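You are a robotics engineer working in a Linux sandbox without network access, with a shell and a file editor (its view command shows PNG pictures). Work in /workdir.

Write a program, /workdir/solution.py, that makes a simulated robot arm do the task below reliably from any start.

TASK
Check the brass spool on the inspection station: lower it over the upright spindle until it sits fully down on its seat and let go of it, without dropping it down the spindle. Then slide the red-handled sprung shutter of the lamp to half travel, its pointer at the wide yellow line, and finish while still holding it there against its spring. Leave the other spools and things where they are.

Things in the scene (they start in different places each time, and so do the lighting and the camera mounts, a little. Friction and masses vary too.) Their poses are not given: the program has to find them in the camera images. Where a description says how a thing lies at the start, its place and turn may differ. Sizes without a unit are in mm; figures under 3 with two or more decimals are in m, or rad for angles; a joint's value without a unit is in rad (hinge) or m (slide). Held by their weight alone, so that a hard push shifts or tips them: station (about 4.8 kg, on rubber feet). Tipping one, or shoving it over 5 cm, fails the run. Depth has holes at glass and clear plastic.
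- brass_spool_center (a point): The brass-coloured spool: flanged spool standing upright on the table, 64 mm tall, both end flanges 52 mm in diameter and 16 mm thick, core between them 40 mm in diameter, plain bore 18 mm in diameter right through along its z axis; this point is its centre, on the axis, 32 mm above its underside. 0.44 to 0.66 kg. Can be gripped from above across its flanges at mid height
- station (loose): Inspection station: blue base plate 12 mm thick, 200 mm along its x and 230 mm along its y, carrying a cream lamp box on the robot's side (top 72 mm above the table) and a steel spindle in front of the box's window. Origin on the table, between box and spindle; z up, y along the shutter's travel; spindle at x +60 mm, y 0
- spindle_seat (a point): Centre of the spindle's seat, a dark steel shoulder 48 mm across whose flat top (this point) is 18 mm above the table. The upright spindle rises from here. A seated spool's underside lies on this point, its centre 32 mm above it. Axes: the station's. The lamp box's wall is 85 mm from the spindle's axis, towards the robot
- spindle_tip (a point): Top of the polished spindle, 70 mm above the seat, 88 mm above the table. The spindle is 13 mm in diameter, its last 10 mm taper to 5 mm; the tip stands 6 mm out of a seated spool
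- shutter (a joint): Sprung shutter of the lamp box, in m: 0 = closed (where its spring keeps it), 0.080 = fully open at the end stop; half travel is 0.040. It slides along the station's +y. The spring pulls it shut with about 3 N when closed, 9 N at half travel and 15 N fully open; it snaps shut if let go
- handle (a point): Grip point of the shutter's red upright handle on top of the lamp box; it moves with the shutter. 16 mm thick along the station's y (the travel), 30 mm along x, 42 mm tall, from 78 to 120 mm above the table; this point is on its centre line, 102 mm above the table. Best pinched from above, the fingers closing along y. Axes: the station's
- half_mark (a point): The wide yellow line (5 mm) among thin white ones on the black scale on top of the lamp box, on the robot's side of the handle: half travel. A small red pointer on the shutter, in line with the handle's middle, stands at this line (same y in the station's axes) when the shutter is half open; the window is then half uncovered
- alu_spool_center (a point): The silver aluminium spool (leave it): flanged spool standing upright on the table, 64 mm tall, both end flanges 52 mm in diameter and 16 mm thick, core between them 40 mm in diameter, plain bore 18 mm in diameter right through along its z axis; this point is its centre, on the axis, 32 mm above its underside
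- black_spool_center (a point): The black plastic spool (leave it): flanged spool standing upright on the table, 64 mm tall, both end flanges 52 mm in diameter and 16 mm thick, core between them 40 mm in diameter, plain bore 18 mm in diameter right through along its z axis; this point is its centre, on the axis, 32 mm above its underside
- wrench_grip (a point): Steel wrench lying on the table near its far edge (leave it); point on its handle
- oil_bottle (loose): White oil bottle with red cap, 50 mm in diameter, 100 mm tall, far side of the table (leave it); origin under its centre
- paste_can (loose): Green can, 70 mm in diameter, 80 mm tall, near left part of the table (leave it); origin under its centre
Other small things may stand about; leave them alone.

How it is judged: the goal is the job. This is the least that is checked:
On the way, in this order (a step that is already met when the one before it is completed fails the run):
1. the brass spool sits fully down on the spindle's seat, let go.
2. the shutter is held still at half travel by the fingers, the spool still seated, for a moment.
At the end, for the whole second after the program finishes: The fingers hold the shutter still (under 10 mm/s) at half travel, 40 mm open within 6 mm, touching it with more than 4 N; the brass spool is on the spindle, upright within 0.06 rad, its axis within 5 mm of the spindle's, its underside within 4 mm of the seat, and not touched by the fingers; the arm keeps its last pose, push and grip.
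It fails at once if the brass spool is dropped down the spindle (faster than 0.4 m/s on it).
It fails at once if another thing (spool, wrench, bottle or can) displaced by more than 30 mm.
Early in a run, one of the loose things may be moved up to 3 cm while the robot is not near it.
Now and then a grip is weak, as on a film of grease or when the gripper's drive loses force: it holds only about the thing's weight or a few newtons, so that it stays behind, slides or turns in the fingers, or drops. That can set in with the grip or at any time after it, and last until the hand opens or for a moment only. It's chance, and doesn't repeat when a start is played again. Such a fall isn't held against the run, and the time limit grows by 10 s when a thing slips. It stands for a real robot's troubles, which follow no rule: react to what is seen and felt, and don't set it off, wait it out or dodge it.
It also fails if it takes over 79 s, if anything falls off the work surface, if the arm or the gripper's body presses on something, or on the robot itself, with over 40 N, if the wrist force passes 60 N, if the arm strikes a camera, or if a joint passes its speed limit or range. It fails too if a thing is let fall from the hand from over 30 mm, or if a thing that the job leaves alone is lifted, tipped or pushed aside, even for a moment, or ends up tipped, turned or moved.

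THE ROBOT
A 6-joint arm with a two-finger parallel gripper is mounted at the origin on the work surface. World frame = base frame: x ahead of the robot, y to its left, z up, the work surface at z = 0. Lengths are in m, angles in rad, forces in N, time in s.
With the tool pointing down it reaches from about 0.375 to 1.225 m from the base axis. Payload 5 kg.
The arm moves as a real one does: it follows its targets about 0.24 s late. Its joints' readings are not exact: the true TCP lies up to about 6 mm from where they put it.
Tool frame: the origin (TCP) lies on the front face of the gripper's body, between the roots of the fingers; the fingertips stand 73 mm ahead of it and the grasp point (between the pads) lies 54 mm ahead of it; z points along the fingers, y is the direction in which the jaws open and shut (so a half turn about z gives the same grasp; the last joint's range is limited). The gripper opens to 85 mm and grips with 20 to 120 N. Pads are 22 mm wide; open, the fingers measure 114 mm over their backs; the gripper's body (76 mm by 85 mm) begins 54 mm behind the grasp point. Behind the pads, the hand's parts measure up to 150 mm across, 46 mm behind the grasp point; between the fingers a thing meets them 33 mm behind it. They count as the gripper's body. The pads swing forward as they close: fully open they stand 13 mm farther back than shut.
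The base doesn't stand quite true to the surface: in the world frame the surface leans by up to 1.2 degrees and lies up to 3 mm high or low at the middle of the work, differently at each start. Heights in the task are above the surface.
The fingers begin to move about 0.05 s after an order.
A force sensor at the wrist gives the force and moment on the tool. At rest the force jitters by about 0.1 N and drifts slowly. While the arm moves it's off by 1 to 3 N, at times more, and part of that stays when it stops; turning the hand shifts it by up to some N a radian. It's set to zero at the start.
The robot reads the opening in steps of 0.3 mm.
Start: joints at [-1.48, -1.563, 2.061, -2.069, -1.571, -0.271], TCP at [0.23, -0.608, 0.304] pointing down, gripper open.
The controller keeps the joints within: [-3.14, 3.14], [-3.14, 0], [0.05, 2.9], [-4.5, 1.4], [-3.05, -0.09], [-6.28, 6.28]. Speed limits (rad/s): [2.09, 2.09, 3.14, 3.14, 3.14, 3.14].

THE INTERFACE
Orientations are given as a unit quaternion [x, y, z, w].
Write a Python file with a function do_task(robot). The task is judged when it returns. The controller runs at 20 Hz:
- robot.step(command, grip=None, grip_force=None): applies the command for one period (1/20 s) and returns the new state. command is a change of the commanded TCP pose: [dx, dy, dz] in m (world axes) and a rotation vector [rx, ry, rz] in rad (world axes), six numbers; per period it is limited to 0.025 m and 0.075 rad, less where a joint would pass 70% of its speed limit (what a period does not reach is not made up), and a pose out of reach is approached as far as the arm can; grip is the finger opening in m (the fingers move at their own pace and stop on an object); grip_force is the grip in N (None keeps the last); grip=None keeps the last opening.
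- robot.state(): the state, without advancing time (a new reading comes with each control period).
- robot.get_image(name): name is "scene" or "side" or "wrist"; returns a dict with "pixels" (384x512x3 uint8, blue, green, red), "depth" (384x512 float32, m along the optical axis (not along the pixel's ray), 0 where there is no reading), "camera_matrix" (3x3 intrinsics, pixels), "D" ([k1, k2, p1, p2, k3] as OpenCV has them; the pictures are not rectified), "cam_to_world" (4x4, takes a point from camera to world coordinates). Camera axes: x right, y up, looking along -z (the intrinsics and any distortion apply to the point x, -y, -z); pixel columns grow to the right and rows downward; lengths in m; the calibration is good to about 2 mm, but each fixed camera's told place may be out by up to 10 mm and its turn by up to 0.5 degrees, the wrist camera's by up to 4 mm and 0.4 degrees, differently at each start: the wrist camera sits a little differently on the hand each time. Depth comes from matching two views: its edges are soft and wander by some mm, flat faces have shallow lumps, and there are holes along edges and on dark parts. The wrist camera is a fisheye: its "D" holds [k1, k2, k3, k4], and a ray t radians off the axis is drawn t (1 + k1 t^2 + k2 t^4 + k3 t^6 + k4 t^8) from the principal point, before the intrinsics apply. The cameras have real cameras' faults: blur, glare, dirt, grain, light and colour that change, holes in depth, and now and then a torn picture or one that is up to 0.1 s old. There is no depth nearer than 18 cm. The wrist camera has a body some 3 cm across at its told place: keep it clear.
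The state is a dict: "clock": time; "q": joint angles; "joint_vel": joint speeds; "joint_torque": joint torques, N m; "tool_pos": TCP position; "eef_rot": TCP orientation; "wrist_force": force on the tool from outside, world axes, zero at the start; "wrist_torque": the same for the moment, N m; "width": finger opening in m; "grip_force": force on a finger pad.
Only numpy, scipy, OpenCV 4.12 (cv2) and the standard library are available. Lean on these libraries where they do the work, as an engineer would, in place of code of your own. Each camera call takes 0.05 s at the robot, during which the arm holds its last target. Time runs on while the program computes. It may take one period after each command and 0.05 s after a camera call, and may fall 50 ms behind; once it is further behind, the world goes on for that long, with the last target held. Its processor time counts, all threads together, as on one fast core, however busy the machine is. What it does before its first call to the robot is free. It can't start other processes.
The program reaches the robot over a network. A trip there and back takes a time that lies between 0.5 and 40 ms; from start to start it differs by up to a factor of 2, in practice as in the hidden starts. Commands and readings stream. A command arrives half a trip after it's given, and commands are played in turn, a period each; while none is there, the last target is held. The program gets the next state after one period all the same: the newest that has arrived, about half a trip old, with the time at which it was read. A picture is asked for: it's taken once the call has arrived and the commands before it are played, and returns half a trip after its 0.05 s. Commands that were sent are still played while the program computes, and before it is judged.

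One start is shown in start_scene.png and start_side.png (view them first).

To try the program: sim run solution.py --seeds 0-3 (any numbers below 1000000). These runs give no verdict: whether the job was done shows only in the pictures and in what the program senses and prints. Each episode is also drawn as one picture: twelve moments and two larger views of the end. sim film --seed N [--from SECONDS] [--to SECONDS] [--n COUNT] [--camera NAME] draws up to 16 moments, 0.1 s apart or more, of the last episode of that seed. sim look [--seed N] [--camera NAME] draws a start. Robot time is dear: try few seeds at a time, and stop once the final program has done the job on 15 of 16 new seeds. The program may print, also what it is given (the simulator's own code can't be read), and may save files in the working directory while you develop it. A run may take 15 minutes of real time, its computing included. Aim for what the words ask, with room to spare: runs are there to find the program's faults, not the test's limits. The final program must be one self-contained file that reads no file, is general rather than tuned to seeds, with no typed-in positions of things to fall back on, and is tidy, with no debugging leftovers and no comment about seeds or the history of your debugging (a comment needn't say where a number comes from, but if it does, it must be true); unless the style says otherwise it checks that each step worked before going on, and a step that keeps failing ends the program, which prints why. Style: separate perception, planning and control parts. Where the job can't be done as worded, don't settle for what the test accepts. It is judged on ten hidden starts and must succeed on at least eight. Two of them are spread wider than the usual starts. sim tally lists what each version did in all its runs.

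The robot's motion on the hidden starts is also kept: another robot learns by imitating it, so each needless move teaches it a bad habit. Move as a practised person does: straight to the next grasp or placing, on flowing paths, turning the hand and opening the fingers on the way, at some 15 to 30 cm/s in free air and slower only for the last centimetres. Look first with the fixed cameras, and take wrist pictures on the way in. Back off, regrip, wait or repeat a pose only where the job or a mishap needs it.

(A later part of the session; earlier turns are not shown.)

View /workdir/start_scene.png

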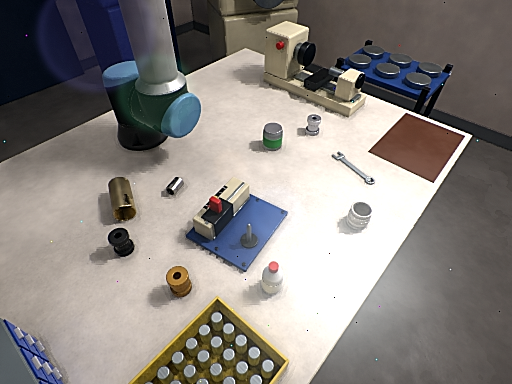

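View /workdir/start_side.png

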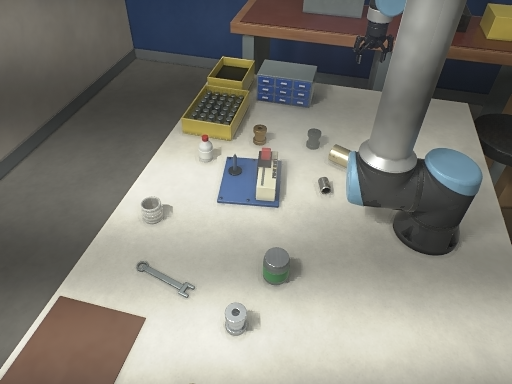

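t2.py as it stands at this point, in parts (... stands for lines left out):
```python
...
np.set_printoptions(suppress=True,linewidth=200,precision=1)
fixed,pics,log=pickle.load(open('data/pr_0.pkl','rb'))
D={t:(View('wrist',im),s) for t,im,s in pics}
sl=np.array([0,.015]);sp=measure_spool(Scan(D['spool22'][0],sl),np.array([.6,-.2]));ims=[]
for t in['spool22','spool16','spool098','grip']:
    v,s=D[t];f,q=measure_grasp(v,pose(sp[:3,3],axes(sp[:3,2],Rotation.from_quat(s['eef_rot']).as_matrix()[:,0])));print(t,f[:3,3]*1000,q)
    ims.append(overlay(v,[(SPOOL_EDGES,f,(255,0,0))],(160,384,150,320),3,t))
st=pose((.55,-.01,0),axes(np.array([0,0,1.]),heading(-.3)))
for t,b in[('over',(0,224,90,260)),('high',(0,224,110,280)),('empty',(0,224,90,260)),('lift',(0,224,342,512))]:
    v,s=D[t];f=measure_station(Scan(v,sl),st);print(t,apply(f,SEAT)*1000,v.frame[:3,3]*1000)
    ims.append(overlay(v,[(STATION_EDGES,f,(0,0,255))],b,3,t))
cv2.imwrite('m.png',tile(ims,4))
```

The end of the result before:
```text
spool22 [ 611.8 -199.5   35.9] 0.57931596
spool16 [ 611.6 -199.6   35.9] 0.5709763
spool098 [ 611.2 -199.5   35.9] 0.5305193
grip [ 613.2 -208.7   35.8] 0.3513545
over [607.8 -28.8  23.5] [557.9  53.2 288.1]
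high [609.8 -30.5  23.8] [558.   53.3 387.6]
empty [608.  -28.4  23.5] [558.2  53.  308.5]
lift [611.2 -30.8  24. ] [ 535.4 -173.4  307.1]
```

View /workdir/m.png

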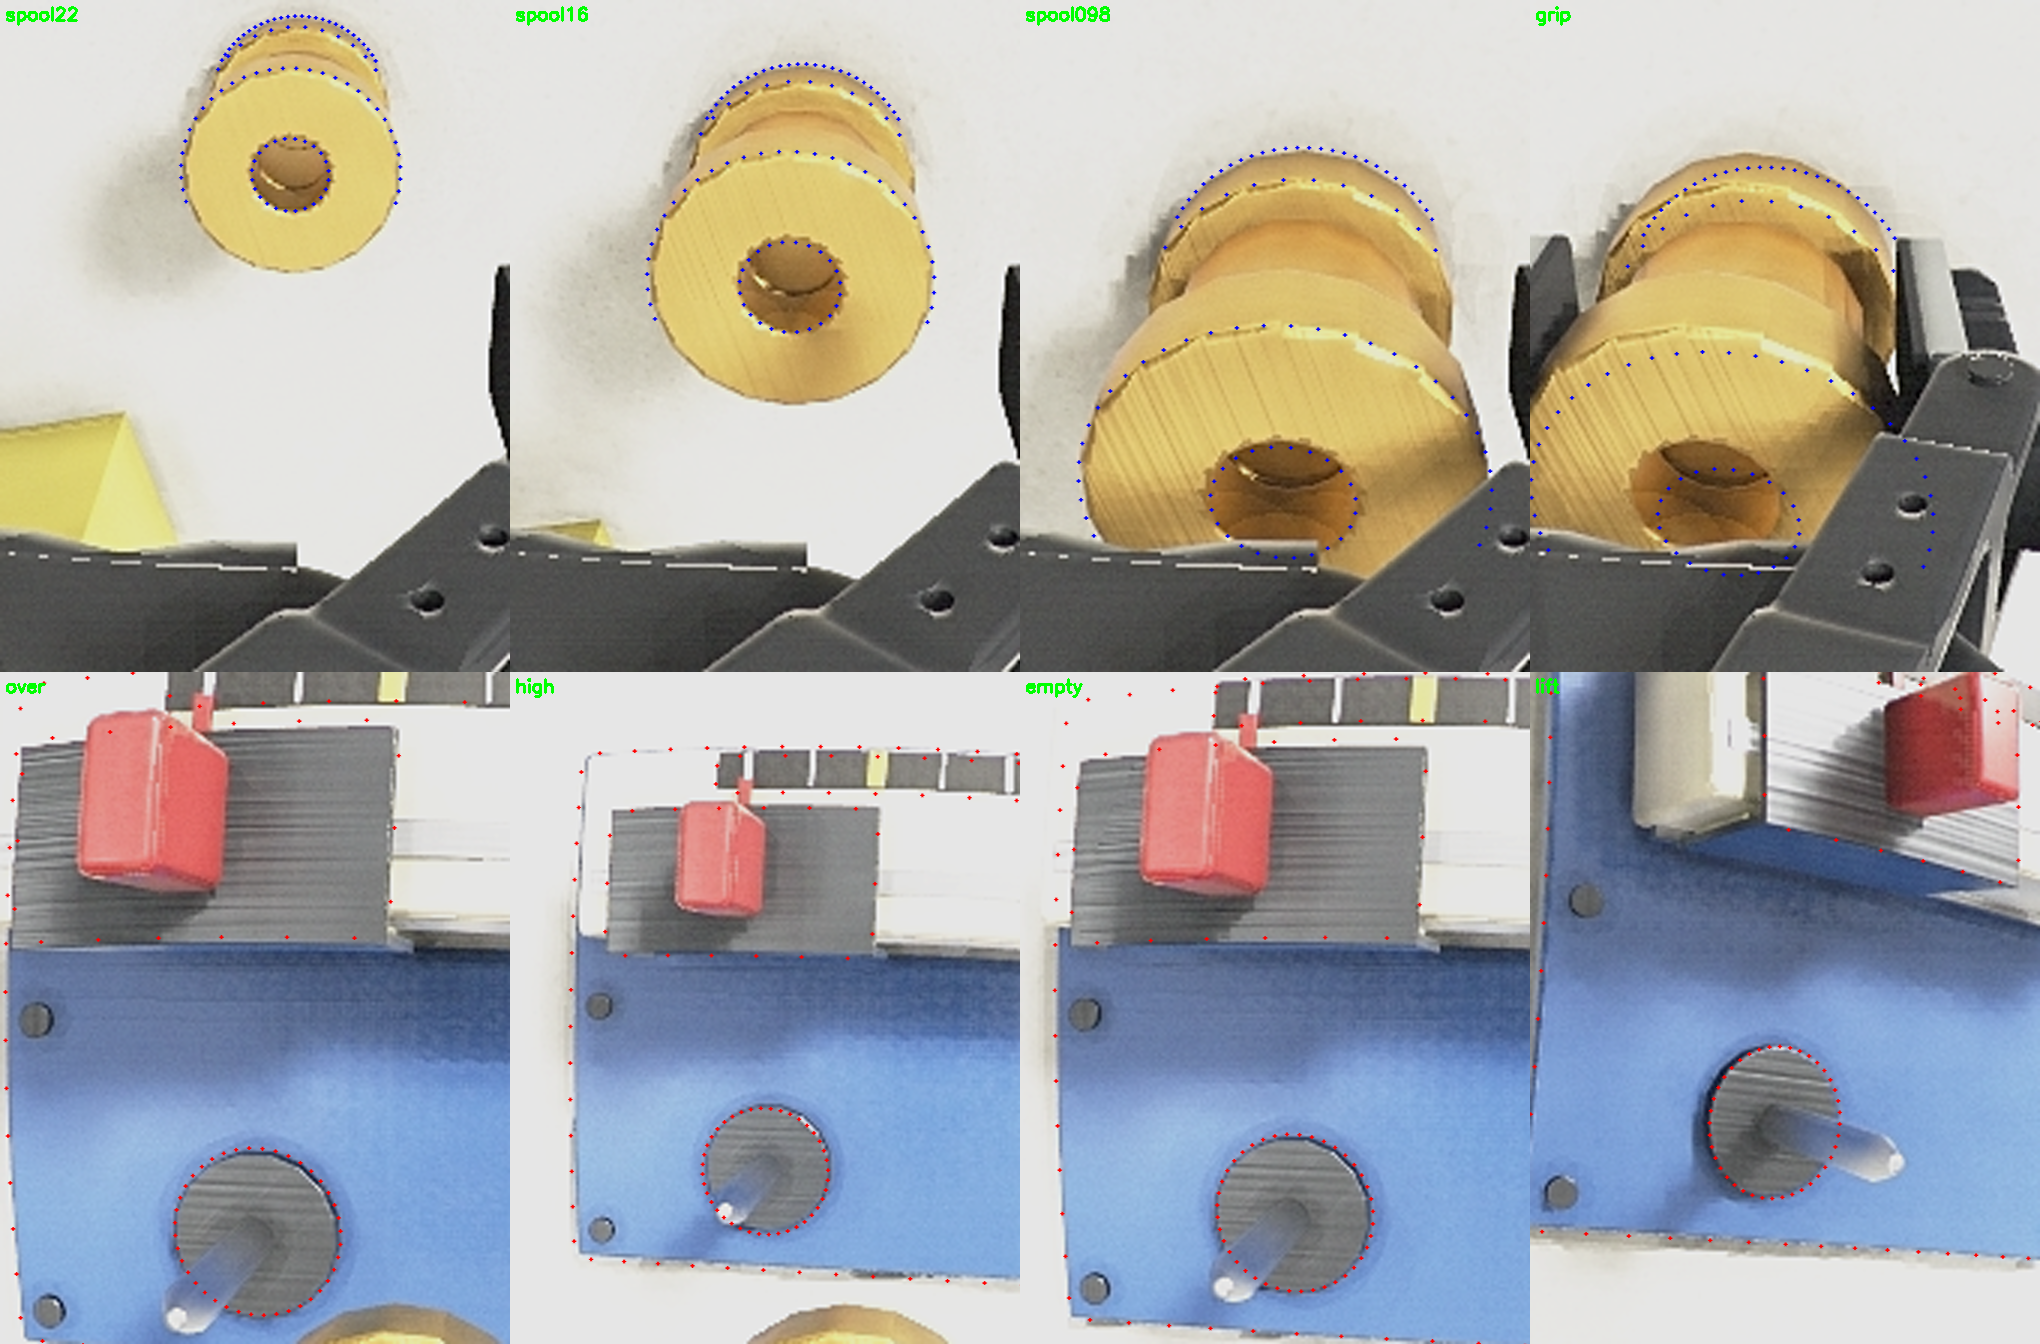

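```bash
cd /workdir; python3 - <<'E'
s=open('part1.py').read()
def rep(a,b):
    global s
    assert s.count(a)==1,a
    s=s.replace(a,b)
rep("(reach > 0.27)","(reach > 0.2)")
rep("""    xy, score = grid.peak(sum(maps))
""","""    cells = grid.cells()
    in_reach = (np.linalg.norm(cells, axis=2) > 0.34) & (np.abs(cells[..., 1]) < 0.62)
    xy, score = grid.peak(sum(maps) * in_reach)
""")
rep("""STATION_EDGES = np.concatenate([arc(SEAT, SEAT_RADIUS, 40), outline(PLATE, PLATE_TOP, 0.014),
                                outline(SHUTTER, SHUTTER_TOP, 0.014),
                                outline(SCALE, BOX_TOP, 0.014)])
SEAT_EDGES = arc(SEAT, SEAT_RADIUS, 72)
# The rims that show from above and from +x. The flanges are faceted, hence a little less radius.
RIM = FLANGE_RADIUS - 0.0003
SPOOL_EDGES = np.concatenate([arc((0, 0, SPOOL_HALF), BORE_RADIUS, 24),
""",'''def seat_silhouette(eye):
    """Edge model of the seat seen from `eye`: its foot on the near side, its rim on the far."""
    edges = arc(SEAT, SEAT_RADIUS - 0.0003, 56)
    points = edges[:, 0]
    near = np.einsum("ij,ij->i", points - SEAT, eye - points) > 0
    points[near, 2] = PLATE_TOP
    return edges


STATION_EDGES = np.concatenate([outline(PLATE, PLATE_TOP, 0.012),
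                                outline(SHUTTER, SHUTTER_TOP, 0.014),
                                outline(SCALE, BOX_TOP, 0.014)])
# The spool's rims that show from above and from +x; they are slightly bevelled.
RIM = FLANGE_RADIUS - 0.0006
SPOOL_EDGES = np.concatenate([arc((0, 0, SPOOL_HALF), BORE_RADIUS + 0.0006, 24),
''')
rep("(-0.100, 0.100, -0.080, 0.149)","(-0.099, 0.099, -0.079, 0.149)")
rep("""    for shift, turn in ((steps(0.0056""","""    seat = seat_silhouette(apply(np.linalg.inv(frame), view.frame[:3, 3]))
    for shift, turn in ((steps(0.0056""")
rep("match_edges(view, STATION_EDGES, frame,","match_edges(view, np.concatenate([STATION_EDGES, seat]), frame,")
rep("""    shift = steps(0.0015, 0.0003)
    frame, score = match_edges(view, SEAT_EDGES,""","""    shift = steps(0.0009, 0.0003)
    frame, score = match_edges(view, seat,""")
open('part1.py','w').write(s)
E
cat > part2.py <<'E'

# ----------------------------------------------------------------------------
# Planning
# ----------------------------------------------------------------------------

LOOK_HEIGHT = 0.150         # of the TCP over a spool's top: far enough for wrist depth
INNER_REACH = 0.43
# The hand as boxes in the tool frame (lower corner, upper corner), each drawn out backwards
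# over what it sweeps on a straight approach: fingers, knuckles, body, camera, wrist.
HAND_BOXES = np.array([[(-0.013, -0.054, -0.3), (0.013, 0.054, FINGERTIP - 0.004)],
                       [(-0.020, -0.075, -0.3), (0.020, 0.075, 0.022)],
                       [(-0.038, -0.043, -0.3), (0.038, 0.043, 0.0)],
                       [(0.045, -0.003, -0.3), (0.088, 0.040, -0.048)],
                       [(-0.065, -0.065, -0.3), (0.065, 0.065, -0.12)]])


class Obstacles:
    """What stands on the table, other than the brass spool, as points (x, y, height)."""

    def __init__(self, scans, spool_xy):
        self.points = np.empty((0, 3))
        for scan in scans:
            self.add(scan, spool_xy)

    def add(self, scan, spool_xy):
        own = scan.around(spool_xy, 0.038) | (scan.brass & scan.around(spool_xy, 0.065))
        keep = (scan.heights > 0.008) & ~own
        points = np.c_[scan.xy[keep], scan.heights[keep]]
        keys = np.floor(points / 0.008).astype(np.int64) @ (1 << 20, 1 << 10, 1)
        _, first, counts = np.unique(keys, return_index=True, return_counts=True)
        self.points = np.vstack([self.points, points[first[counts > 1]]])

    def tallest(self, xys, radius):
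        """Height of the tallest thing within `radius` of each place."""
        found = cKDTree(self.points[:, :2]).query_ball_point(xys, radius)
        return np.array([self.points[near, 2].max(initial=0.0) for near in found])

    def clearance(self, hand, surface):
        """Least distance between the hand, in the given pose, and any thing."""
        points = self.points[np.linalg.norm(self.points[:, :2] - hand[:2, 3], axis=1) < 0.3]
        points[:, 2] += points[:, :2] @ surface.slope + surface.level
        local = ((points - hand[:3, 3]) @ hand[:3, :3])[:, None]
        outside = np.maximum(HAND_BOXES[:, 0] - local, local - HAND_BOXES[:, 1])
        gaps = np.linalg.norm(np.maximum(outside, 0), axis=2) + np.minimum(outside.max(axis=2), 0)
        return gaps.min(initial=1.0)


def hand_over(point, up, yaw, depth):
    """The hand pointing against `up`, with `point` lying `depth` ahead of the TCP."""
    return pose(point + depth * up, axes(-up, heading(yaw)))


def work_yaw(station):
    """Hand yaw at the station: jaws along the shutter's travel, camera on the scale's side."""
    return yaw_of(station) + np.pi


def choose_grasp_yaw(centre, surface, obstacles, preferred, room):
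    """The yaw nearest the preferred one that leaves `room` around the open hand, if any does."""
    turns = np.radians(steps(90, 10))
    gaps = np.array([obstacles.clearance(
        hand_over(centre, surface.normal, preferred + turn, SPOOL_DEPTH), surface)
        for turn in turns])
    return preferred + turns[np.argmax(np.minimum(gaps, room) - 0.003 * np.abs(turns))]


def upright(spool):
    return spool[2, 2] > 0.95


def facing(spool, hand):
    """The upright spool's pose turned about its bore, so that its +x faces the wrist camera."""
    return pose(spool[:3, 3], axes(spool[:3, 2], hand[:3, 0]))


def hand_for_spool(station, held, lift):
    """Hand pose that holds the spool on the spindle's axis, `lift` above the seat."""
    spool = pose(SEAT + (0, 0, SPOOL_HALF + lift), np.diag([-1.0, -1.0, 1.0]))
    return station @ spool @ np.linalg.inv(held)


def off_seat(spool, station):
    """The spool's distance from the spindle's axis, and its height over the seat."""
    x, y, z = apply(np.linalg.inv(station), spool[:3, 3]) - SEAT
    return np.hypot(x, y), z - SPOOL_HALF


def seated(spool, station):
    aside, above = off_seat(spool, station)
    return upright(spool) and aside < 0.006 and abs(above) < 0.003


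def hand_for_handle(station, jaw_offset, travel):
    """Hand pose that pinches the handle, the fingertips well clear of the shutter's plate."""
    grip = apply(station, HANDLE + (0, travel + jaw_offset, 0.004))
    return hand_over(grip, station[:3, 2], work_yaw(station), GRASP_POINT)


def path_points(start, end, bow, fractions):
    s = np.asarray(fractions)[..., None]
    return start + s * (end - start) + 4 * s * (1 - s) * bow


def bow_round_base(start, end):
    """Sideways bulge that keeps a path from passing too near the robot's base."""
    s = np.linspace(0.2, 0.8, 13)
    points = path_points(start, end, np.zeros(3), s)[:, :2]
    radii = np.linalg.norm(points, axis=1)
    least = min(INNER_REACH, np.linalg.norm(start[:2]), np.linalg.norm(end[:2]))
    bulge = max(0.0, np.max((least - radii) / (4 * s * (1 - s))))
    return np.r_[bulge * unit(points[np.argmin(radii)]), 0.0]


def heights_along(start, end, obstacles):
    """Fractions of the way between two places, and the tallest thing beside each."""
    s = np.linspace(0, 1, 25)
    return s, obstacles.tallest(path_points(start, end, bow_round_base(start, end), s)[:, :2], 0.075)


def plan_stand_up(spool, surface, obstacles, preferred_yaw):
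    """Hand poses that pick a fallen spool up by one flange and stand it on a clear spot.

    The hand leans 45 degrees one way to pick and 45 degrees the other way to place.
    """
    up, plans = surface.normal, []
    spots = Grid(spool[:2, 3], 0.18, 0.045).cells().reshape(-1, 2)
    spots = spots[(obstacles.tallest(spots, 0.06) == 0) & (np.linalg.norm(spots, axis=1) > 0.45)
                  & (np.linalg.norm(spots, axis=1) < 0.78)]
    spots = spots[np.argsort(np.linalg.norm(spots - spool[:2, 3], axis=1))[:12]]
    pinch = SPOOL_HALF - FLANGE_THICKNESS / 2

    def merit(hand):
        wrist_reach = np.linalg.norm(apply(hand, (0, 0, -0.2))[:2])
        return min(obstacles.clearance(hand, surface), 0.03) + min(wrist_reach - 0.38, 0.0)

    for end in (spool[:3, 2], -spool[:3, 2]):
        jaws = unit(np.cross(up, end))
        back = unit(end + np.cross(end, jaws))
        x_axis = np.cross(jaws, back)
        x_axis *= np.sign(x_axis @ heading(preferred_yaw)) or 1.0
        flange = spool[:3, 3] + pinch * end
        pick = pose(flange + (GRASP_POINT + 0.002) * back, axes(-back, x_axis))
        turn = Rotation.align_vectors(up, end)[0].as_matrix()
        for spot in spots:
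            stood = apply(surface.frame(spot), (0, 0, SPOOL_HALF + pinch))
            place = pose(stood, turn) @ pose(-flange) @ pick
            merits = merit(pick), merit(place)
            plans.append((min(merits), sum(merits) - 0.03 * distance(pick, place), pick, place))
    plans = [plan for plan in plans if plan[0] > -0.002]
    if not plans:
        raise JobFailed("the spool has fallen where the hand has no room to stand it up")
    return max(plans, key=lambda plan: plan[1])[2:]


# ----------------------------------------------------------------------------
# Control
# ----------------------------------------------------------------------------

CRUISE = 0.28
ACCELERATION = 0.8
TURN_RATE = 0.95
FORCE_LIMIT = 32.0


class Stroke:
    """One smooth displacement of the hand. Strokes that overlap in time add up."""

    def __init__(self, begin, start, goal, speed, bow=np.zeros(3)):
        self.begin, self.bow = begin, bow
        self.shift = goal[:3, 3] - start[:3, 3]
        self.turn = Rotation.from_matrix(goal[:3, :3] @ start[:3, :3].T).as_rotvec()
        length, angle = np.linalg.norm(self.shift), np.linalg.norm(self.turn)
        span = max(length / speed, angle / TURN_RATE, PERIOD)
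        pace = max(length, 0.25 * angle) / span
        self.ramp = max(0.1, min(pace / ACCELERATION, np.sqrt(pace * span / ACCELERATION)))
        self.span = max(span, self.ramp)
        self.end = begin + self.span + self.ramp

    def progress(self, time):
        """From 0 to 1, at constant speed between two cosine ramps."""
        def run_up(t):
            r = np.clip(t, 0, self.ramp)
            return (r - self.ramp / np.pi * np.sin(np.pi * r / self.ramp)) / 2 + np.maximum(t - self.ramp, 0)
        return (run_up(time - self.begin) - run_up(time - self.begin - self.span)) / self.span


class Arm:
    """Streams the sum of the queued strokes to the robot and watches the wrist force."""

    def __init__(self, robot):
        self.robot, self.state = robot, robot.state()
        self.time, self.strokes = 0.0, []
        self.base = self.goal = self.commanded = self.hand
        self.opening = self.squeeze = None

    @property
    def hand(self):
        return pose(self.state["tool_pos"], Rotation.from_quat(self.state["eef_rot"]).as_matrix())

    @property
    def force(self):
        return np.asarray(self.state["wrist_force"])

    @property
    def width(self):
        return self.state["width"]

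    @property
    def remaining(self):
        return distance(self.hand, self.goal)

    def look(self, name="wrist"):
        return View(name, self.robot.get_image(name))

    def fingers(self, opening, squeeze=None):
        self.opening, self.squeeze = opening, squeeze

    def move(self, goal, speed=CRUISE, delay=0.0):
        """Queue a stroke from the present goal to a new one, to begin after `delay`."""
        bow = bow_round_base(self.goal[:3, 3], goal[:3, 3])
        self.strokes.append(Stroke(self.time + delay, self.goal, goal, speed, bow))
        self.goal = goal

    def then(self, goal, speed=CRUISE):
        """Queue a stroke that gathers speed while the last one slows down."""
        handover = max([s.end - s.ramp for s in self.strokes], default=self.time)
        self.move(goal, speed, max(0.0, handover - self.time))

    def nudge(self, offset):
        self.base, self.goal = shifted(self.base, offset), shifted(self.goal, offset)

    def halt(self):
        """Drop all strokes and stay where the hand now is."""
        self.strokes, self.base = [], self.hand
        self.goal = self.base

    def brake(self):
        """Drop all strokes and let the hand run out to its last command."""
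        self.strokes = []
        self.base = self.goal = self.commanded

    def tick(self):
        self.time += PERIOD
        position, rotation = self.base[:3, 3].copy(), self.base[:3, :3]
        for stroke in self.strokes:
            s = stroke.progress(self.time)
            position += path_points(0.0, stroke.shift, stroke.bow, s)
            rotation = Rotation.from_rotvec(s * stroke.turn).as_matrix() @ rotation
        target = pose(position, rotation)
        if all(stroke.end <= self.time for stroke in self.strokes):
            self.strokes, self.base = [], target
        shift = position - self.commanded[:3, 3]
        turn = Rotation.from_matrix(rotation @ self.commanded[:3, :3].T).as_rotvec()
        share = 1 / max(1.0, np.linalg.norm(shift) / 0.024, np.linalg.norm(turn) / 0.072)
        self.state = self.robot.step(np.r_[shift, turn] * share,
                                     grip=self.opening, grip_force=self.squeeze)
        self.commanded = pose(self.commanded[:3, 3] + share * shift,
                              Rotation.from_rotvec(share * turn).as_matrix() @ self.commanded[:3, :3])

    def run(self, done, watch=None):
        """Tick until `done()`. `watch()` is called each period and may raise."""
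        idle = 0.0
        while not done():
            self.tick()
            if watch:
                watch()
            if np.linalg.norm(self.force) > FORCE_LIMIT:
                self.halt()
                self.ease_off()
                raise StepFailed("the hand ran into something")
            idle = 0.0 if self.strokes else idle + PERIOD
            if idle > 2.0:
                self.halt()
                self.commanded = self.base
                raise StepFailed("the hand did not reach its goal")

    def ease_off(self):
        self.nudge(0.001 * unit(self.force))
        for _ in range(5):
            self.tick()

    def wait(self, seconds, watch=None):
        end = self.time + seconds - PERIOD / 2
        self.run(lambda: self.time >= end, watch)

    def arrive(self, tolerance=0.0015, watch=None):
        self.run(lambda: not self.strokes and self.remaining < tolerance, watch)

    def close(self, squeeze):
        """Close the fingers until they stop; returns the width."""
        self.fingers(0.0, squeeze)
        widths = []
        while len(widths) < 4 or widths[-2] - widths[-1] > 0.0004:
            self.wait(PERIOD)
            widths.append(self.width)
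        return self.width

    def open(self, opening):
        """Open the fingers and wait until they are clear of what they held."""
        clear = min(self.width + 0.008, opening - 0.002)
        self.fingers(opening)
        self.run(lambda: self.width > clear)

    def feel_down(self, watch=None):
        """Run the queued strokes, giving way sideways, until the load rests on something."""
        hanging = self.force.copy()

        def comply():
            if watch:
                watch()
            side = (self.force - hanging) * (1, 1, 0)
            excess = np.linalg.norm(side) - 3.0
            if excess > 0:
                self.nudge(min(2e-5 * excess, 3e-4) * unit(side))

        def touching():
            return self.force[2] - hanging[2] > 6.0

        self.run(lambda: touching() or (not self.strokes and self.remaining < 0.001), comply)
        touched = touching()
        self.halt()
        return touched


# ----------------------------------------------------------------------------
# The job
# ----------------------------------------------------------------------------

SPOOL_OPENING, SPOOL_SQUEEZE = 0.078, 35.0
HANDLE_OPENING, HANDLE_SQUEEZE = 0.040, 45.0
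TRIES = 4


class Job:
    def __init__(self, robot):
        self.arm = Arm(robot)
        self.camera_mount = np.linalg.inv(self.arm.hand) @ self.arm.look().frame
        self.surface = self.station = self.obstacles = None
        self.held = None            # the spool's pose in the tool frame
        self.jaw_offset = 0.0       # where the wrist camera sees the jaws' middle, along tool y

    def report(self, text):
        print(f"{self.arm.state['clock']:5.1f} s  {text}")

    def hand_in(self, view):
        """The hand's pose when a wrist picture was taken."""
        return view.frame @ np.linalg.inv(self.camera_mount)

    def retry(self, name, step, recover=None):
        for attempt in range(1, TRIES + 1):
            try:
                if attempt > 1 and recover:
                    recover()
                return step()
            except StepFailed as error:
                self.report(f"{name}, try {attempt}: {error}")
        raise JobFailed(f"{name} failed {TRIES} times")

    def home_in(self, measure, steer, watch=None):
        """Steer by wrist pictures on the way in, until two in a row agree."""
        last, trouble = None, None
        for _ in range(8):
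            try:
                found = measure(self.arm.look())
            except StepFailed as error:
                trouble = error
            else:
                steer(found)
                if last is not None and distance(found, last) < 0.002:
                    return found
                last = found
            self.arm.wait(0.15, watch)
        raise trouble or StepFailed("the wrist pictures do not agree")

    def survey(self):
        """Find the station, the spool and the other things with the fixed cameras."""
        scans = [Scan(self.arm.look(name)) for name in ("scene", "side")]
        self.surface = Surface(np.mean([scan.surface.slope for scan in scans], axis=0),
                               np.mean([scan.surface.level for scan in scans]))
        if self.station is None:
            self.station = spot_station(scans)
        x, y, top = spot_spool(scans)
        self.obstacles = Obstacles(scans, (x, y))
        return apply(self.surface.frame(np.array([x, y])), (0, 0, top - SPOOL_HALF))

    def reach_spool(self, centre):
        """Fly to above the spool's rough place and measure its pose on the way in."""
        arm = self.arm
        yaw = choose_grasp_yaw(centre, self.surface, self.obstacles, work_yaw(self.station), 0.035)
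        depth = SPOOL_HALF + LOOK_HEIGHT
        arm.fingers(SPOOL_OPENING)
        arm.move(hand_over(centre, self.surface.normal, yaw, depth))
        arm.run(lambda: arm.remaining < 0.035 and all(s.end < arm.time + 0.2 for s in arm.strokes))
        scan = None

        def measure(view):
            nonlocal scan
            scan = Scan(view, self.surface.slope)
            return measure_spool(scan, centre[:2])

        def steer(spool):
            self.surface = scan.surface
            arm.move(hand_over(spool[:3, 3], self.surface.normal, yaw, depth - 0.012))

        spool = self.home_in(measure, steer)
        self.obstacles.add(scan, spool[:2, 3])
        return spool

    def grasp_spool(self, spool):
        """Come down on the upright spool, grip its top flange and see how it sits."""
        arm, up = self.arm, spool[:3, 2]
        yaw = choose_grasp_yaw(spool[:3, 3], self.surface, self.obstacles, yaw_of(arm.goal), 0.012)
        grasp = hand_over(spool[:3, 3], up, yaw, SPOOL_DEPTH)
        if abs(yaw - yaw_of(arm.goal)) > 0.01:
            arm.move(shifted(grasp, 0.075 * up))
            arm.then(grasp, 0.15)
        else:
            arm.move(grasp, 0.18)
        arm.arrive(0.003)
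        if abs(arm.close(SPOOL_SQUEEZE) - 2 * FLANGE_RADIUS) > 0.006:
            raise StepFailed("the fingers did not close on the spool's flange")
        for _ in range(3):
            view = arm.look()
            found, score = measure_grasp(view, facing(spool, grasp))
            if score > 0.3:
                self.held = np.linalg.inv(self.hand_in(view)) @ found
                self.jaw_offset = self.held[1, 3]
                return
        raise StepFailed("the spool is not clear in the wrist picture")

    def check_held(self):
        if self.arm.width < 2 * FLANGE_RADIUS - 0.007:
            raise StepFailed("the spool slipped out of the fingers")

    def slip_in(self, view):
        """Update how the spool sits in the fingers; returns how far its underside has moved."""
        hand = self.hand_in(view)
        found, score = measure_slip(view, hand @ self.held)
        held, underside = np.linalg.inv(hand) @ found, (0, 0, -SPOOL_HALF)
        moved = np.linalg.norm(apply(held, underside) - apply(self.held, underside))
        if score < 0.3 or moved < 0.002:
            return 0.0
        self.held = held
        self.report(f"the spool has slid {1000 * moved:.0f} mm in the fingers")
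        return moved

    def carry_spool(self):
        """Lift the spool over whatever is in the way and bring it above the spindle."""
        arm, up = self.arm, self.surface.normal
        start = arm.goal
        underside = self.surface.height(apply(start @ self.held, (0, 0, -SPOOL_HALF)))
        hover = hand_for_spool(self.station, self.held, SPINDLE_LENGTH + 0.022)
        fractions, tallest = heights_along(start[:3, 3], hover[:3, 3], self.obstacles)
        over_spindle = SEAT[2] + SPINDLE_LENGTH + 0.022
        cruise = max(tallest.max() + 0.02, over_spindle, underside + 0.02)
        top = shifted(start, (cruise - underside) * up)
        end = shifted(hover, (cruise - over_spindle) * up)
        arm.move(top, 0.22)
        lift, traverse = arm.strokes[-1], Stroke(arm.time, top, end, CRUISE)
        times = np.arange(arm.time, lift.end + PERIOD, PERIOD)
        bottom = underside + (cruise - underside) * lift.progress(times)
        for delay in np.arange(0.2, 2.0, PERIOD):
            along = traverse.progress(times - delay)
            if np.all((along < 0.01) | (bottom > np.interp(along, fractions, tallest) + 0.015)):
                break
        arm.move(end, delay=delay)
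        arm.run(lambda: distance(arm.hand, start) > 0.014, self.check_held)
        if self.slip_in(arm.look()) > 0.004:
            return False
        arm.run(lambda: arm.remaining < 0.04 and all(s.end < arm.time + 0.2 for s in arm.strokes),
                self.check_held)
        return True

    def put_back(self, grasp):
        """Set a spool that slid at lift-off back on its place, and open the fingers."""
        arm = self.arm
        arm.halt()
        arm.move(grasp, 0.03)
        arm.feel_down()
        arm.open(SPOOL_OPENING)

    def aim_at_spindle(self):
        def measure(view):
            self.slip_in(view)
            return measure_station(Scan(view, self.surface.slope), self.station)

        def steer(station):
            self.station = station
            self.arm.move(hand_for_spool(station, self.held, SPINDLE_LENGTH + 0.012))

        self.home_in(measure, steer, self.check_held)

    def lower_spool(self):
        """Thread the spool on the spindle and lower it until it rests on the seat."""
        arm = self.arm

        def at(lift):
            return hand_for_spool(self.station, self.held, lift)

        arm.run(lambda: np.linalg.norm((arm.hand - arm.goal)[:2, 3]) < 0.004, self.check_held)
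        arm.move(at(SPINDLE_LENGTH - 0.010), 0.04)
        arm.then(at(0.004), 0.10)
        arm.then(at(-0.005), 0.009)
        touched = arm.feel_down(self.check_held)
        if not (touched and seated(arm.hand @ self.held, self.station)):
            self.slip_in(arm.look())
        above = off_seat(arm.hand @ self.held, self.station)[1]
        if above > 0.003:
            raise StepFailed(f"the spool stopped {1000 * above:.0f} mm above the seat")

    def let_go(self):
        arm = self.arm
        spool = arm.hand @ self.held
        arm.open(SPOOL_OPENING)
        for _ in range(3):
            found, score = measure_grasp(arm.look(), spool)
            if score > 0.3 and seated(found, self.station):
                return
        raise StepFailed("the spool is not seen on its seat")

    def stand_up(self, spool):
        """Stand a fallen spool on a clear spot; returns its centre there."""
        arm, up = self.arm, self.surface.normal
        pick, place = plan_stand_up(spool, self.surface, self.obstacles, work_yaw(self.station))
        behind = pose((0, 0, -0.07))
        arm.fingers(SPOOL_OPENING)
        arm.move(shifted(pick @ behind, 0.04 * up))
        arm.then(pick @ behind, 0.15)
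        arm.then(pick, 0.08)
        arm.arrive()
        if abs(arm.close(110.0) - 2 * FLANGE_RADIUS) > 0.006:
            raise StepFailed("the fingers did not close on the fallen spool")
        lift = heights_along(pick[:3, 3], place[:3, 3], self.obstacles)[1].max() + 0.035
        arm.move(shifted(pick, (lift + 0.03) * up), 0.15)
        arm.then(shifted(place, lift * up))
        arm.arrive(0.01, self.check_held)
        arm.move(shifted(place, 0.010 * up), 0.12)
        arm.then(shifted(place, -0.010 * up), 0.012)
        arm.feel_down(self.check_held)
        arm.open(SPOOL_OPENING)
        arm.move(arm.goal @ behind, 0.15)
        arm.then(shifted(arm.goal, 0.04 * up))
        arm.run(lambda: not arm.strokes)
        return (place @ np.linalg.inv(pick) @ spool)[:3, 3]

    def seat_spool(self):
        arm = self.arm
        spool = self.reach_spool(self.survey())
        if not upright(spool):
            self.report("the spool lies on its side")
            spool = self.reach_spool(self.stand_up(spool))
            if not upright(spool):
                raise StepFailed("the spool did not stay standing")
        aside, above = off_seat(spool, self.station)
        if aside < 0.012 and abs(above) < 0.004:
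            self.report("the spool has come down on its seat")
            return
        for _ in range(TRIES):
            self.grasp_spool(spool)
            grasp = arm.goal
            if self.carry_spool():
                break
            self.put_back(grasp)
        else:
            raise StepFailed("the spool keeps sliding in the fingers")
        self.aim_at_spindle()
        self.lower_spool()
        self.let_go()
        self.report("the spool is seated")

    def clear_away(self):
        """After a mishap, free the hand and raise it out of the fixed cameras' way."""
        arm = self.arm
        arm.brake()
        arm.open(SPOOL_OPENING)
        rise = max(0.0, 0.27 - arm.goal[2, 3])
        arm.move(shifted(arm.goal, (0, 0, rise)))
        arm.arrive(0.01)

    def check_pinch(self):
        if abs(self.arm.width - HANDLE_THICKNESS) > 0.005:
            raise StepFailed("the handle is not held between the fingers")

    def reach_handle(self):
        """Rise off the spool and draw the open fingers in on either side of the handle."""
        arm = self.arm
        pinch = hand_for_handle(self.station, self.jaw_offset, 0.0)
        rise = pinch[2, 3] - arm.goal[2, 3]
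        arm.move(shifted(arm.goal, (0, 0, rise)), 0.2)
        arm.then(pinch, 0.2)
        arm.run(lambda: arm.remaining < 0.06)
        arm.fingers(HANDLE_OPENING)

    def return_shutter(self):
        self.arm.brake()
        self.arm.move(hand_for_handle(self.station, self.jaw_offset, 0.0), 0.08)
        self.arm.arrive(0.003)
        self.arm.open(FULLY_OPEN)

    def slide_shutter(self):
        arm = self.arm
        arm.arrive(0.002)
        arm.close(HANDLE_SQUEEZE)
        self.check_pinch()
        arm.move(hand_for_handle(self.station, self.jaw_offset, HALF_TRAVEL + 0.0005), 0.08)
        for _ in range(TRIES):
            arm.arrive(0.002, self.check_pinch)
            arm.wait(0.25, self.check_pinch)
            past = self.retry("reading the scale", lambda: measure_pointer(arm.look(), self.station))
            if abs(past) < 0.0015:
                arm.wait(0.4, self.check_pinch)
                self.report(f"holding the shutter, its pointer {1000 * past:+.1f} mm from the line")
                return
            arm.move(shifted(arm.goal, -np.clip(past, -0.012, 0.012) * self.station[:3, 1]), 0.04)
        raise StepFailed("the pointer does not settle at the yellow line")

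    def run(self):
        self.retry("seating the spool", self.seat_spool, self.clear_away)
        self.reach_handle()
        self.retry("sliding the shutter", self.slide_shutter, self.return_shutter)


def do_task(robot):
    try:
        Job(robot).run()
    except (JobFailed, StepFailed) as error:
        print(f"Stopped: {error}")
E
cat > dev.py <<'E'
import pickle,time,os,traceback,numpy as np
NS={'__name__':'__main__'}
exec(compile(open('/workdir/solution.py').read(),'solution.py','exec'),NS)
class Rec:
    def __init__(s,r): s.r=r;s.log=[];s.pics=[];s.hook=None
    def state(s): return s.r.state()
    def step(s,c,grip=None,grip_force=None):
        if s.hook: grip,grip_force=s.hook(s,grip,grip_force)
        st=s.r.step(c,grip=grip,grip_force=grip_force); s.log.append((np.array(c),grip,st)); return st
    def get_image(s,n):
        im=s.r.get_image(n); s.pics.append((n,im,s.r.state())); return im
def do_task(robot):
    r=Rec(robot);calls=[]
    def wrap(name):
        f=NS[name]
        def g(*a):
            try: o=f(*a)
            except Exception as e: calls.append((name,len(r.pics)-1,str(e))); raise
            calls.append((name,len(r.pics)-1,o)); return o
        NS[name]=g
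    for n in['measure_spool','measure_grasp','measure_slip','measure_station','measure_pointer','spot_spool','spot_station','choose_grasp_yaw']: wrap(n)
    if os.path.exists('/workdir/inject.py'): exec(open('/workdir/inject.py').read(),dict(NS=NS,r=r,np=np))
    try: NS['do_task'](r)
    except Exception: print(traceback.format_exc())
    for i in range(10): r.step(np.zeros(6))
    f=f'data/r_{time.time():.3f}.pkl'
    pickle.dump((r.log,r.pics,calls),open(f,'wb')); print('saved',f)
E
cat > go.sh <<'E'
#!/bin/bash
cd /workdir; cat part1.py part2.py > solution.py
sim run dev.py --seeds $1 > out.txt; grep -v -E "saved|^[0-9]+ run" out.txt | sed 's/peaks (.*limit)//'
awk '/^seed [0-9]+:/{s=$2} /saved/{sub(":","",s); print $2, "data/run_" s ".pkl"}' out.txt | while read a b; do mv $a $b; done
E
cat > an.py <<'E'
import pickle,sys,numpy as np
from part1 import *
np.set_printoptions(suppress=True,linewidth=220,precision=1)
for sd in sys.argv[1].split(','):
    log,pics,calls=pickle.load(open(f'data/run_{sd}.pkl','rb'));print('==',sd)
    for n,i,o in calls:
        t=round(pics[i][2]['clock'],2)
        if isinstance(o,tuple): print(t,i,n,o[0][:3,3]*1000,o[0][:3,2]*1000,round(float(o[1]),2))
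        elif isinstance(o,np.ndarray) and o.shape==(4,4): print(t,i,n,(apply(o,SEAT) if 'station' in n else o[:3,3])*1000,o[:3,2]*1000,round(np.degrees(yaw_of(o)),1))
        else: print(t,i,n,o*1000 if isinstance(o,np.ndarray) else o)
    if len(sys.argv)>2:
        a,b,k=map(float,sys.argv[2:5])
        for j,(c,g,s) in enumerate(log):
            if a<=s['clock']<=b and j%k==0:
                v=np.linalg.norm(s['tool_pos']-log[j-1][2]['tool_pos'])/max(1e-3,s['clock']-log[j-1][2]['clock'])
                print(f"{s['clock']:.2f}",c[:3]*1000,s['tool_pos']*1000,f'v{v*1000:.0f}',s['wrist_force'],g,f"w{s['width']*1000:.1f} g{s['grip_force']:.1f}")
E
chmod +x go.sh; ./go.sh 0-0; python3 an.py 0 0 30 2
```

```text
seed 0: ran (13.83 s, 0.15 s of it while the program computed)
  : {'wrist_N': 19.95, 'joint_speed': 0.4}
  printed:
      8.0 s  the spool is seated
     12.0 s  holding the shutter, its pointer +0.4 mm from the line
seed 0 drawn, picture: /workdir/pics/film_15_0.png
== 0
0.17 2 spot_station [601.5 -25.8  20.6] [  6.7 -16.7 999.8] -17.0
0.17 2 spot_spool [ 594.6 -206.5   65.1]
0.17 2 choose_grasp_yaw 3.717878374716334
2.67 3 measure_spool [ 601.5 -210.2   35.9] [-12.9 -14.1 999.8] -153.4
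2.89 4 measure_spool [ 601.4 -210.4   35.8] [-13.1 -14.1 999.8] -161.8
2.89 4 choose_grasp_yaw -2.5653944602165493
4.35 5 measure_grasp [ 600.2 -210.    35.8] [-13.1 -14.1 999.8] 0.52
4.81 6 measure_slip [ 599.2 -209.1   50.6] [-10.6 -15.7 999.8] 0.49
5.83 7 measure_slip [601.8 -58.8 143.1] [  4.5 -15.9 999.9] 0.58
5.83 7 measure_station [609.5 -30.9  23.7] [ -7.4 -13.1 999.9] -16.7
6.04 8 measure_slip [602.1 -34.5 143. ] [  6.5 -16.8 999.8] 0.58
6.04 8 measure_station [609.1 -30.5  23.6] [ -6.4 -13.4 999.9] -17.8
8.1 9 measure_grasp [608.8 -31.1  56. ] [ -5.8 -13.6 999.9] 0.64
11.01 10 measure_pointer 0.0035943020361450737
11.62 11 measure_pointer 0.0003892715215915027
0.37 [ 0.2  0.2 -0. ] [ 230.1 -607.9  303.9] v719124 [-0.  -0.2 -0.2] 0.078 w85.5 g0.0
0.47 [ 2.7  2.9 -0.6] [ 230.2 -607.9  303.9] v3 [-0.2 -0.   0.1] 0.078 w78.2 g0.0
0.57 [ 6.7  7.3 -1.6] [ 231.  -606.9  303.8] v20 [-0.6 -0.4 -0.5] 0.078 w78.0 g0.0
0.67 [ 9.2 10.  -2.2] [ 235.3 -602.4  302.7] v81 [-1.1 -0.5  0.6] 0.078 w78.0 g0.0
0.77 [ 9.4 10.2 -2.3] [ 244.9 -592.1  300.3] v164 [-2.1 -1.2  1.2] 0.078 w78.0 g0.0
0.87 [ 9.4 10.2 -2.3] [ 259.2 -577.1  297. ] v223 [-0.7 -0.9 -0.6] 0.078 w78.0 g0.0
0.97 [ 9.4 10.2 -2.3] [ 276.  -559.2  293. ] v255 [-1.2 -1.  -0.7] 0.078 w78.0 g0.0
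1.07 [ 9.4 10.2 -2.3] [ 294.  -539.9  288.6] v269 [-0.3  1.3  0. ] 0.078 w78.0 g0.0
1.17 [ 9.4 10.2 -2.3] [ 312.4 -520.   284.1] v276 [ 0.5 -0.2 -0.7] 0.078 w78.0 g0.0
1.27 [ 9.4 10.2 -2.3] [ 330.9 -499.9  279.6] v278 [-0.3  0.2 -0.2] 0.078 w78.0 g0.0
1.37 [ 9.4 10.2 -2.3] [ 349.6 -479.7  275. ] v279 [-0.1  1.7 -0.6] 0.078 w78.0 g0.0
1.47 [ 9.4 10.2 -2.3] [ 368.3 -459.5  270.6] v279 [ 0.3 -0.2 -0.3] 0.078 w78.0 g0.0
1.57 [ 9.4 10.2 -2.3] [ 387.  -439.1  266. ] v280 [-0.4 -0.1  0. ] 0.078 w78.0 g0.0
1.67 [ 9.4 10.2 -2.3] [ 405.7 -418.8  261.3] v280 [ 0.9 -0.8  0.1] 0.078 w78.0 g0.0
1.77 [ 9.4 10.2 -2.3] [ 424.3 -398.5  256.8] v280 [-0.1  1.2 -0.7] 0.078 w78.0 g0.0
1.87 [ 9.4 10.2 -2.3] [ 443.  -378.2  252.3] v281 [ 0.9 -0.5  0.1] 0.078 w78.0 g0.0
1.97 [ 9.4 10.2 -2.3] [ 461.7 -357.9  247.7] v280 [ 1.2 -1.1 -0.2] 0.078 w78.0 g0.0
2.07 [ 9.4 10.2 -2.3] [ 480.4 -337.7  243.1] v280 [ 0.6 -0.8 -0.4] 0.078 w78.0 g0.0
2.17 [ 9.4 10.2 -2.3] [ 499.  -317.4  238.7] v280 [-0.3 -0.3 -0.5] 0.078 w78.0 g0.0
2.27 [ 9.4 10.2 -2.3] [ 517.7 -297.1  234.1] v279 [0.2 0.2 0.7] 0.078 w78.0 g0.0
2.37 [ 8.5  9.2 -2.1] [ 536.4 -276.8  229.6] v280 [-0.3 -0.1 -0.4] 0.078 w78.0 g0.0
2.47 [ 5.   5.4 -1.2] [ 554.8 -256.8  225.1] v274 [ 0.6  0.3 -0. ] 0.078 w78.0 g0.0
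2.57 [ 1.2  1.3 -0.3] [ 571.4 -238.5  221. ] v238 [1.  0.  0.3] 0.078 w78.0 g0.0
2.73 [ 0.2 -0.2 -0.6] [ 588.  -219.5  216.8] v141 [ 1.3  0.9 -1.2] 0.078 w78.0 g0.0
2.83 [ 1.4 -1.1 -3.7] [ 592.6 -214.3  215.5] v58 [0.5 0.3 0.2] 0.078 w78.0 g0.0
2.99 [ 0.  -0.1 -2.4] [ 596.7 -212.3  211.1] v36 [ 0.3 -0.6 -0.1] 0.078 w78.0 g0.0
3.09 [ 0.1  0.1 -7.9] [ 598.1 -212.3  208. ] v34 [0.6 0.3 0.5] 0.078 w78.0 g0.0
3.19 [ 0.1  0.1 -9. ] [ 598.9 -212.6  202.3] v69 [ 0.4 -0.9  1. ] 0.078 w78.0 g0.0
3.29 [ 0.1  0.1 -9. ] [ 599.5 -212.7  191.5] v120 [ 0.5 -0.5  0.4] 0.078 w78.0 g0.0
3.39 [ 0.1  0.1 -9. ] [ 599.9 -212.6  176.8] v155 [ 0.  -0.7  0.6] 0.078 w78.0 g0.0
3.49 [ 0.1  0.1 -8.9] [ 600.2 -212.4  160.3] v168 [ 0.6  0.1 -0.3] 0.078 w78.0 g0.0
3.59 [ 0.1  0.1 -5.1] [ 600.5 -212.3  142.9] v175 [ 0.1 -0.1 -0.1] 0.078 w78.0 g0.0
3.69 [ 0.   0.  -0.3] [ 600.6 -212.   126.3] v159 [ 0.4 -0.9 -0.6] 0.078 w78.0 g0.0
3.79 [0. 0. 0.] [ 600.5 -211.7  114.2] v106 [ 0.4 -0.7 -0.7] 0.078 w78.0 g0.0
3.89 [0. 0. 0.] [ 600.5 -211.5  107.8] v54 [ 0.5 -0.3 -0.9] 0.078 w78.0 g0.0
3.99 [0. 0. 0.] [ 600.5 -211.4  104.9] v23 [ 0.4  0.1 -0.1] 0.078 w78.0 g0.0
4.09 [0. 0. 0.] [ 600.6 -211.4  103.7] v10 [ 0.4 -0.2 -0.2] 0.0 w73.3 g0.0
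4.19 [0. 0. 0.] [ 600.6 -211.4  103.2] v3 [ 0.2 -0.4 -0. ] 0.0 w59.3 g0.0
4.29 [0. 0. 0.] [ 600.9 -211.6  103.4] v8 [-2.2  1.1  9.3] 0.0 w51.5 g34.7
4.45 [-0.  -0.   1.9] [ 600.9 -211.6  103.3] v1 [-2.8  1.5 11.4] 0.0 w51.5 g34.8
4.55 [-0.1 -0.1  7.8] [ 600.8 -211.5  103.6] v5 [ 1.2 -0.5 -5. ] 0.0 w51.3 g37.2
4.65 [-0.1  1.4 11. ] [ 600.1 -211.2  106.7] v48 [ 0.6 -0.2 -7.6] 0.0 w51.3 g37.5
4.75 [ 0.   6.2 11. ] [ 600.  -210.9  117. ] v122 [ 0.  -1.6 -6.5] 0.0 w51.3 g37.5
4.91 [ 0.1  9.6 10.9] [ 600.4 -205.9  142.3] v162 [ 1.4 -1.5 -5.4] 0.0 w51.3 g37.5
5.01 [0.1 9.8 9.1] [ 600.3 -198.3  157.6] v183 [ 1.1 -2.2 -6.4] 0.0 w51.3 g37.5
5.11 [0.2 9.9 3.3] [ 600.6 -185.3  175.4] v230 [-0.7 -1.4 -6.4] 0.0 w51.3 g37.5
5.21 [ 0.2  9.9 -0. ] [ 601.1 -168.8  192. ] v232 [ 0.8 -2.  -5.1] 0.0 w51.3 g37.5
5.31 [ 0.2  9.9 -0.1] [ 601.4 -150.3  202.9] v209 [ 0.8 -1.7 -5.5] 0.0 w51.3 g37.6
5.41 [ 0.2  9.9 -0.1] [ 601.6 -131.   208.2] v199 [-0.4  0.3 -6.2] 0.0 w51.3 g37.6
5.51 [ 0.2  9.9 -0.1] [ 601.9 -111.4  210.5] v197 [-0.2 -1.5 -4.8] 0.0 w51.3 g37.6
5.61 [ 0.2  9.  -0.1] [602.2 -91.6 211.4] v198 [ 0.5 -0.2 -5.2] 0.0 w51.3 g37.6
5.71 [ 0.1  4.6 -0. ] [602.6 -72.  211.6] v194 [ 0.8 -1.4 -4.8] 0.0 w51.3 g37.6
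5.88 [ 0.4  0.2 -0.5] [603.  -45.7 211.7] v147 [ 0.5  0.  -5.1] 0.0 w51.3 g37.5
5.97 [ 2.2 -1.8 -2.9] [603.1 -37.7 211.6] v68 [ 0.2  0.1 -5. ] 0.0 w51.3 g37.5
6.14 [-0.1  0.1 -0.4] [605.4 -34.1 208.7] v28 [-0.1 -0.3 -5.6] 0.0 w51.3 g37.5
6.24 [-0.   0.1 -2. ] [606.8 -34.2 206.7] v23 [-0.  -0.6 -5.7] 0.0 w51.3 g37.5
6.34 [ 0.  0. -2.] [607.6 -34.3 204.6] v24 [ 0.2 -0.8 -5.4] 0.0 w51.3 g37.5
6.44 [ 0.  0. -2.] [607.9 -34.3 201.5] v32 [-0.  -0.6 -5.8] 0.0 w51.3 g37.5
6.54 [ 0.  0. -2.] [608.1 -34.3 198. ] v37 [-0.1 -1.  -5.6] 0.0 w51.3 g37.5
6.64 [ 0.  0. -2.] [608.2 -34.3 194.2] v39 [ 0.4 -0.9 -5.5] 0.0 w51.3 g37.5
6.74 [ 0.   0.  -3.6] [608.2 -34.2 190.3] v39 [ 0.2 -0.7 -5.5] 0.0 w51.3 g37.5
6.84 [ 0.   0.1 -5. ] [608.3 -34.2 186. ] v45 [ 0.4 -0.8 -5. ] 0.0 w51.3 g37.5
6.94 [ 0.   0.1 -5. ] [608.5 -34.1 179.8] v67 [ 0.2 -0.6 -5. ] 0.0 w51.3 g37.5
7.04 [ 0.   0.1 -5. ] [608.5 -34.  171.6] v85 [ 0.2 -0.9 -5.1] 0.0 w51.3 g37.5
7.14 [ 0.   0.1 -5. ] [608.6 -33.9 162.5] v92 [ 0.2 -0.4 -4.6] 0.0 w51.3 g37.5
7.24 [ 0.   0.1 -4.7] [608.6 -33.8 152.8] v98 [ 0.4 -0.3 -6.1] 0.0 w51.3 g37.5
7.34 [ 0.   0.  -0.7] [608.7 -33.6 143.1] v98 [ 1.  -1.1 -5.8] 0.0 w51.3 g37.5
7.44 [ 0.   0.  -0.4] [608.6 -33.5 134.8] v74 [-0.2 -0.2 -6.7] 0.0 w51.3 g37.5
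7.54 [ 0.   0.  -0.4] [608.6 -33.4 129.6] v44 [ 0.5 -0.1 -6.1] 0.0 w51.3 g37.5
7.64 [ 0.   0.  -0.4] [608.6 -33.3 126.8] v25 [ 0.3 -0.6 -5.9] 0.0 w51.3 g37.5
7.74 [ 0.   0.  -0.4] [608.6 -33.3 125.1] v15 [ 0.2 -0.5 -5.7] 0.0 w51.3 g37.5
7.84 [ 0.   0.  -0.4] [608.7 -33.3 123.9] v11 [ 0.4 -0.6 -5.6] 0.0 w51.3 g37.5
7.94 [-0.2  0.   2.1] [609.2 -33.5 123.4] v8 [-3.4  0.5 13.5] 0.078 w51.3 g38.5
8.04 [0. 0. 0.] [609.  -33.4 122.7] v7 [-0.  -0.5 -0.2] 0.078 w63.2 g0.0
8.20 [0.  0.  2.3] [608.8 -33.4 123.2] v4 [ 0.3 -0.7 -0. ] 0.078 w78.0 g0.0
8.30 [0.  0.  7.9] [608.7 -33.3 123.9] v11 [ 0.5 -0.8 -0.6] 0.078 w78.0 g0.0
8.40 [-0.8  0.3  8.2] [608.7 -33.3 128.1] v55 [ 0.2 -1.  -0.6] 0.078 w78.0 g0.0
8.50 [-6.   2.   2.7] [608.6 -33.3 138. ] v112 [ 0.6 -0.7 -0.4] 0.078 w78.0 g0.0
8.60 [-9.4  3.2  0. ] [606.4 -32.6 150. ] v121 [ 1.4 -1.5  0.3] 0.078 w78.0 g0.0
8.70 [-9.5  3.2  0. ] [598.3 -29.9 158.3] v125 [ 1.2 -1.7  0.9] 0.078 w78.0 g0.0
8.80 [-9.5  3.2  0. ] [584.9 -25.2 162.6] v158 [ 1.2 -0.8  0. ] 0.078 w78.0 g0.0
8.90 [-9.4  3.2  0. ] [568.3 -19.6 164.5] v180 [ 0.4 -1.4 -0.1] 0.078 w78.0 g0.0
9.00 [-5.8  2.   0. ] [550.4 -13.4 165.3] v191 [ 0.1 -1.4  0.7] 0.04 w78.0 g0.0
9.10 [-0.7  0.3  0. ] [533.   -7.4 165.6] v178 [-1.  -0.7  0.1] 0.04 w66.6 g0.0
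9.20 [0. 0. 0.] [519.9  -2.9 165.6] v122 [-0.6 -1.  -0.3] 0.04 w51.8 g0.0
9.30 [0. 0. 0.] [512.8  -0.4 165.6] v60 [-0.3 -0.8 -0.2] 0.04 w40.1 g0.0
9.40 [0. 0. 0.] [509.3   0.8 165.5] v28 [-0.1 -0.8  0.2] 0.04 w39.9 g0.0
9.50 [0. 0. 0.] [507.8   1.2 165.4] v12 [-0.1 -0.8 -0.1] 0.0 w39.9 g0.0
9.60 [0. 0. 0.] [507.2   1.4 165.5] v5 [ 0.4 -0.9  0.2] 0.0 w28.0 g0.0
9.70 [0. 0. 0.] [507.1   1.3 165.6] v4 [-4.7 -3.3  7.8] 0.0 w15.3 g47.5
9.80 [0.2 0.7 0. ] [507.    1.4 165.7] v1 [-1.  -3.9  3.6] 0.0 w15.3 g47.0
9.90 [1.2 3.8 0.1] [507.1   1.6 165.7] v4 [-1.3 -4.8  3.4] 0.0 w15.3 g46.9
10.00 [1.2 3.8 0.1] [507.6   3.6 165.7] v28 [-2.3 -4.9  4.4] 0.0 w15.3 g47.0
10.10 [1.2 3.8 0.1] [509.1   8.2 165.7] v54 [-4.1 -5.2  6.4] 0.0 w15.3 g47.2
10.20 [1.2 3.8 0.1] [511.1  14.5 165.8] v68 [-7.1 -5.1  8.2] 0.0 w15.3 g47.5
10.30 [1.1 3.3 0.1] [513.2  21.4 165.9] v74 [-9.3 -6.1 10.9] 0.0 w15.3 g47.8
10.40 [0. 0. 0.] [515.5  28.7 166. ] v75 [-11.9  -5.6  12.6] 0.0 w15.3 g48.1
10.50 [0. 0. 0.] [517.2  34.3 166. ] v52 [-12.2  -6.3  13.7] 0.0 w15.3 g48.2
10.60 [0. 0. 0.] [518.1  37.4 166. ] v26 [-12.3  -6.8  13.7] 0.0 w15.3 g48.2
10.70 [0. 0. 0.] [518.6  38.8 166.1] v12 [-12.5  -7.1  13.7] 0.0 w15.3 g48.2
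10.80 [0. 0. 0.] [518.8  39.5 166.1] v5 [-13.   -7.3  13.5] 0.0 w15.3 g48.3
10.90 [0. 0. 0.] [518.8  39.7 166.1] v3 [-12.8  -7.1  13.8] 0.0 w15.3 g48.3
11.06 [-0.1 -0.3 -0. ] [518.9  39.9 166.1] v1 [-12.8  -7.5  13.5] 0.0 w15.3 g48.3
11.16 [-0.4 -1.4 -0. ] [518.9  39.8 166.1] v2 [-12.7  -6.5  13.4] 0.0 w15.3 g48.3
11.26 [0. 0. 0.] [518.6  39.  166.1] v11 [-12.   -7.   12.7] 0.0 w15.3 g48.3
11.36 [0. 0. 0.] [518.3  37.8 166.1] v11 [-11.8  -6.7  12.4] 0.0 w15.3 g48.3
11.46 [0. 0. 0.] [518.   37.1 166.1] v6 [-11.2  -6.7  12.2] 0.0 w15.3 g48.3
11.56 [0. 0. 0.] [517.9  36.8 166.1] v3 [-11.4  -6.7  12.3] 0.0 w15.3 g48.3
11.72 [0. 0. 0.] [517.9  36.6 166.1] v0 [-11.3  -6.5  12.2] 0.0 w15.3 g48.3
11.82 [0. 0. 0.] [517.8  36.6 166. ] v1 [-11.   -6.5  12.3] 0.0 w15.3 g48.3
11.93 [0. 0. 0.] [517.9  36.5 166.1] v0 [-11.4  -6.6  12.1] 0.0 w15.3 g48.3
12.03 [0. 0. 0.] [517.9  36.5 166.1] v0 [-11.3  -6.6  11.9] 0.0 w15.3 g48.3
12.12 [0. 0. 0.] [517.9  36.5 166. ] v1 [-11.1  -6.6  12.1] None w15.3 g48.3
12.22 [0. 0. 0.] [517.9  36.5 166.1] v0 [-11.4  -6.2  12. ] None w15.3 g48.3
12.32 [0. 0. 0.] [517.9  36.5 166.1] v1 [-11.2  -6.4  12. ] None w15.3 g48.3
12.43 [0. 0. 0.] [517.9  36.5 166.1] v1 [-11.   -6.3  11.8] None w15.3 g48.3
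12.53 [0. 0. 0.] [517.8  36.5 166. ] v1 [-11.2  -6.5  11.9] None w15.3 g48.3
```

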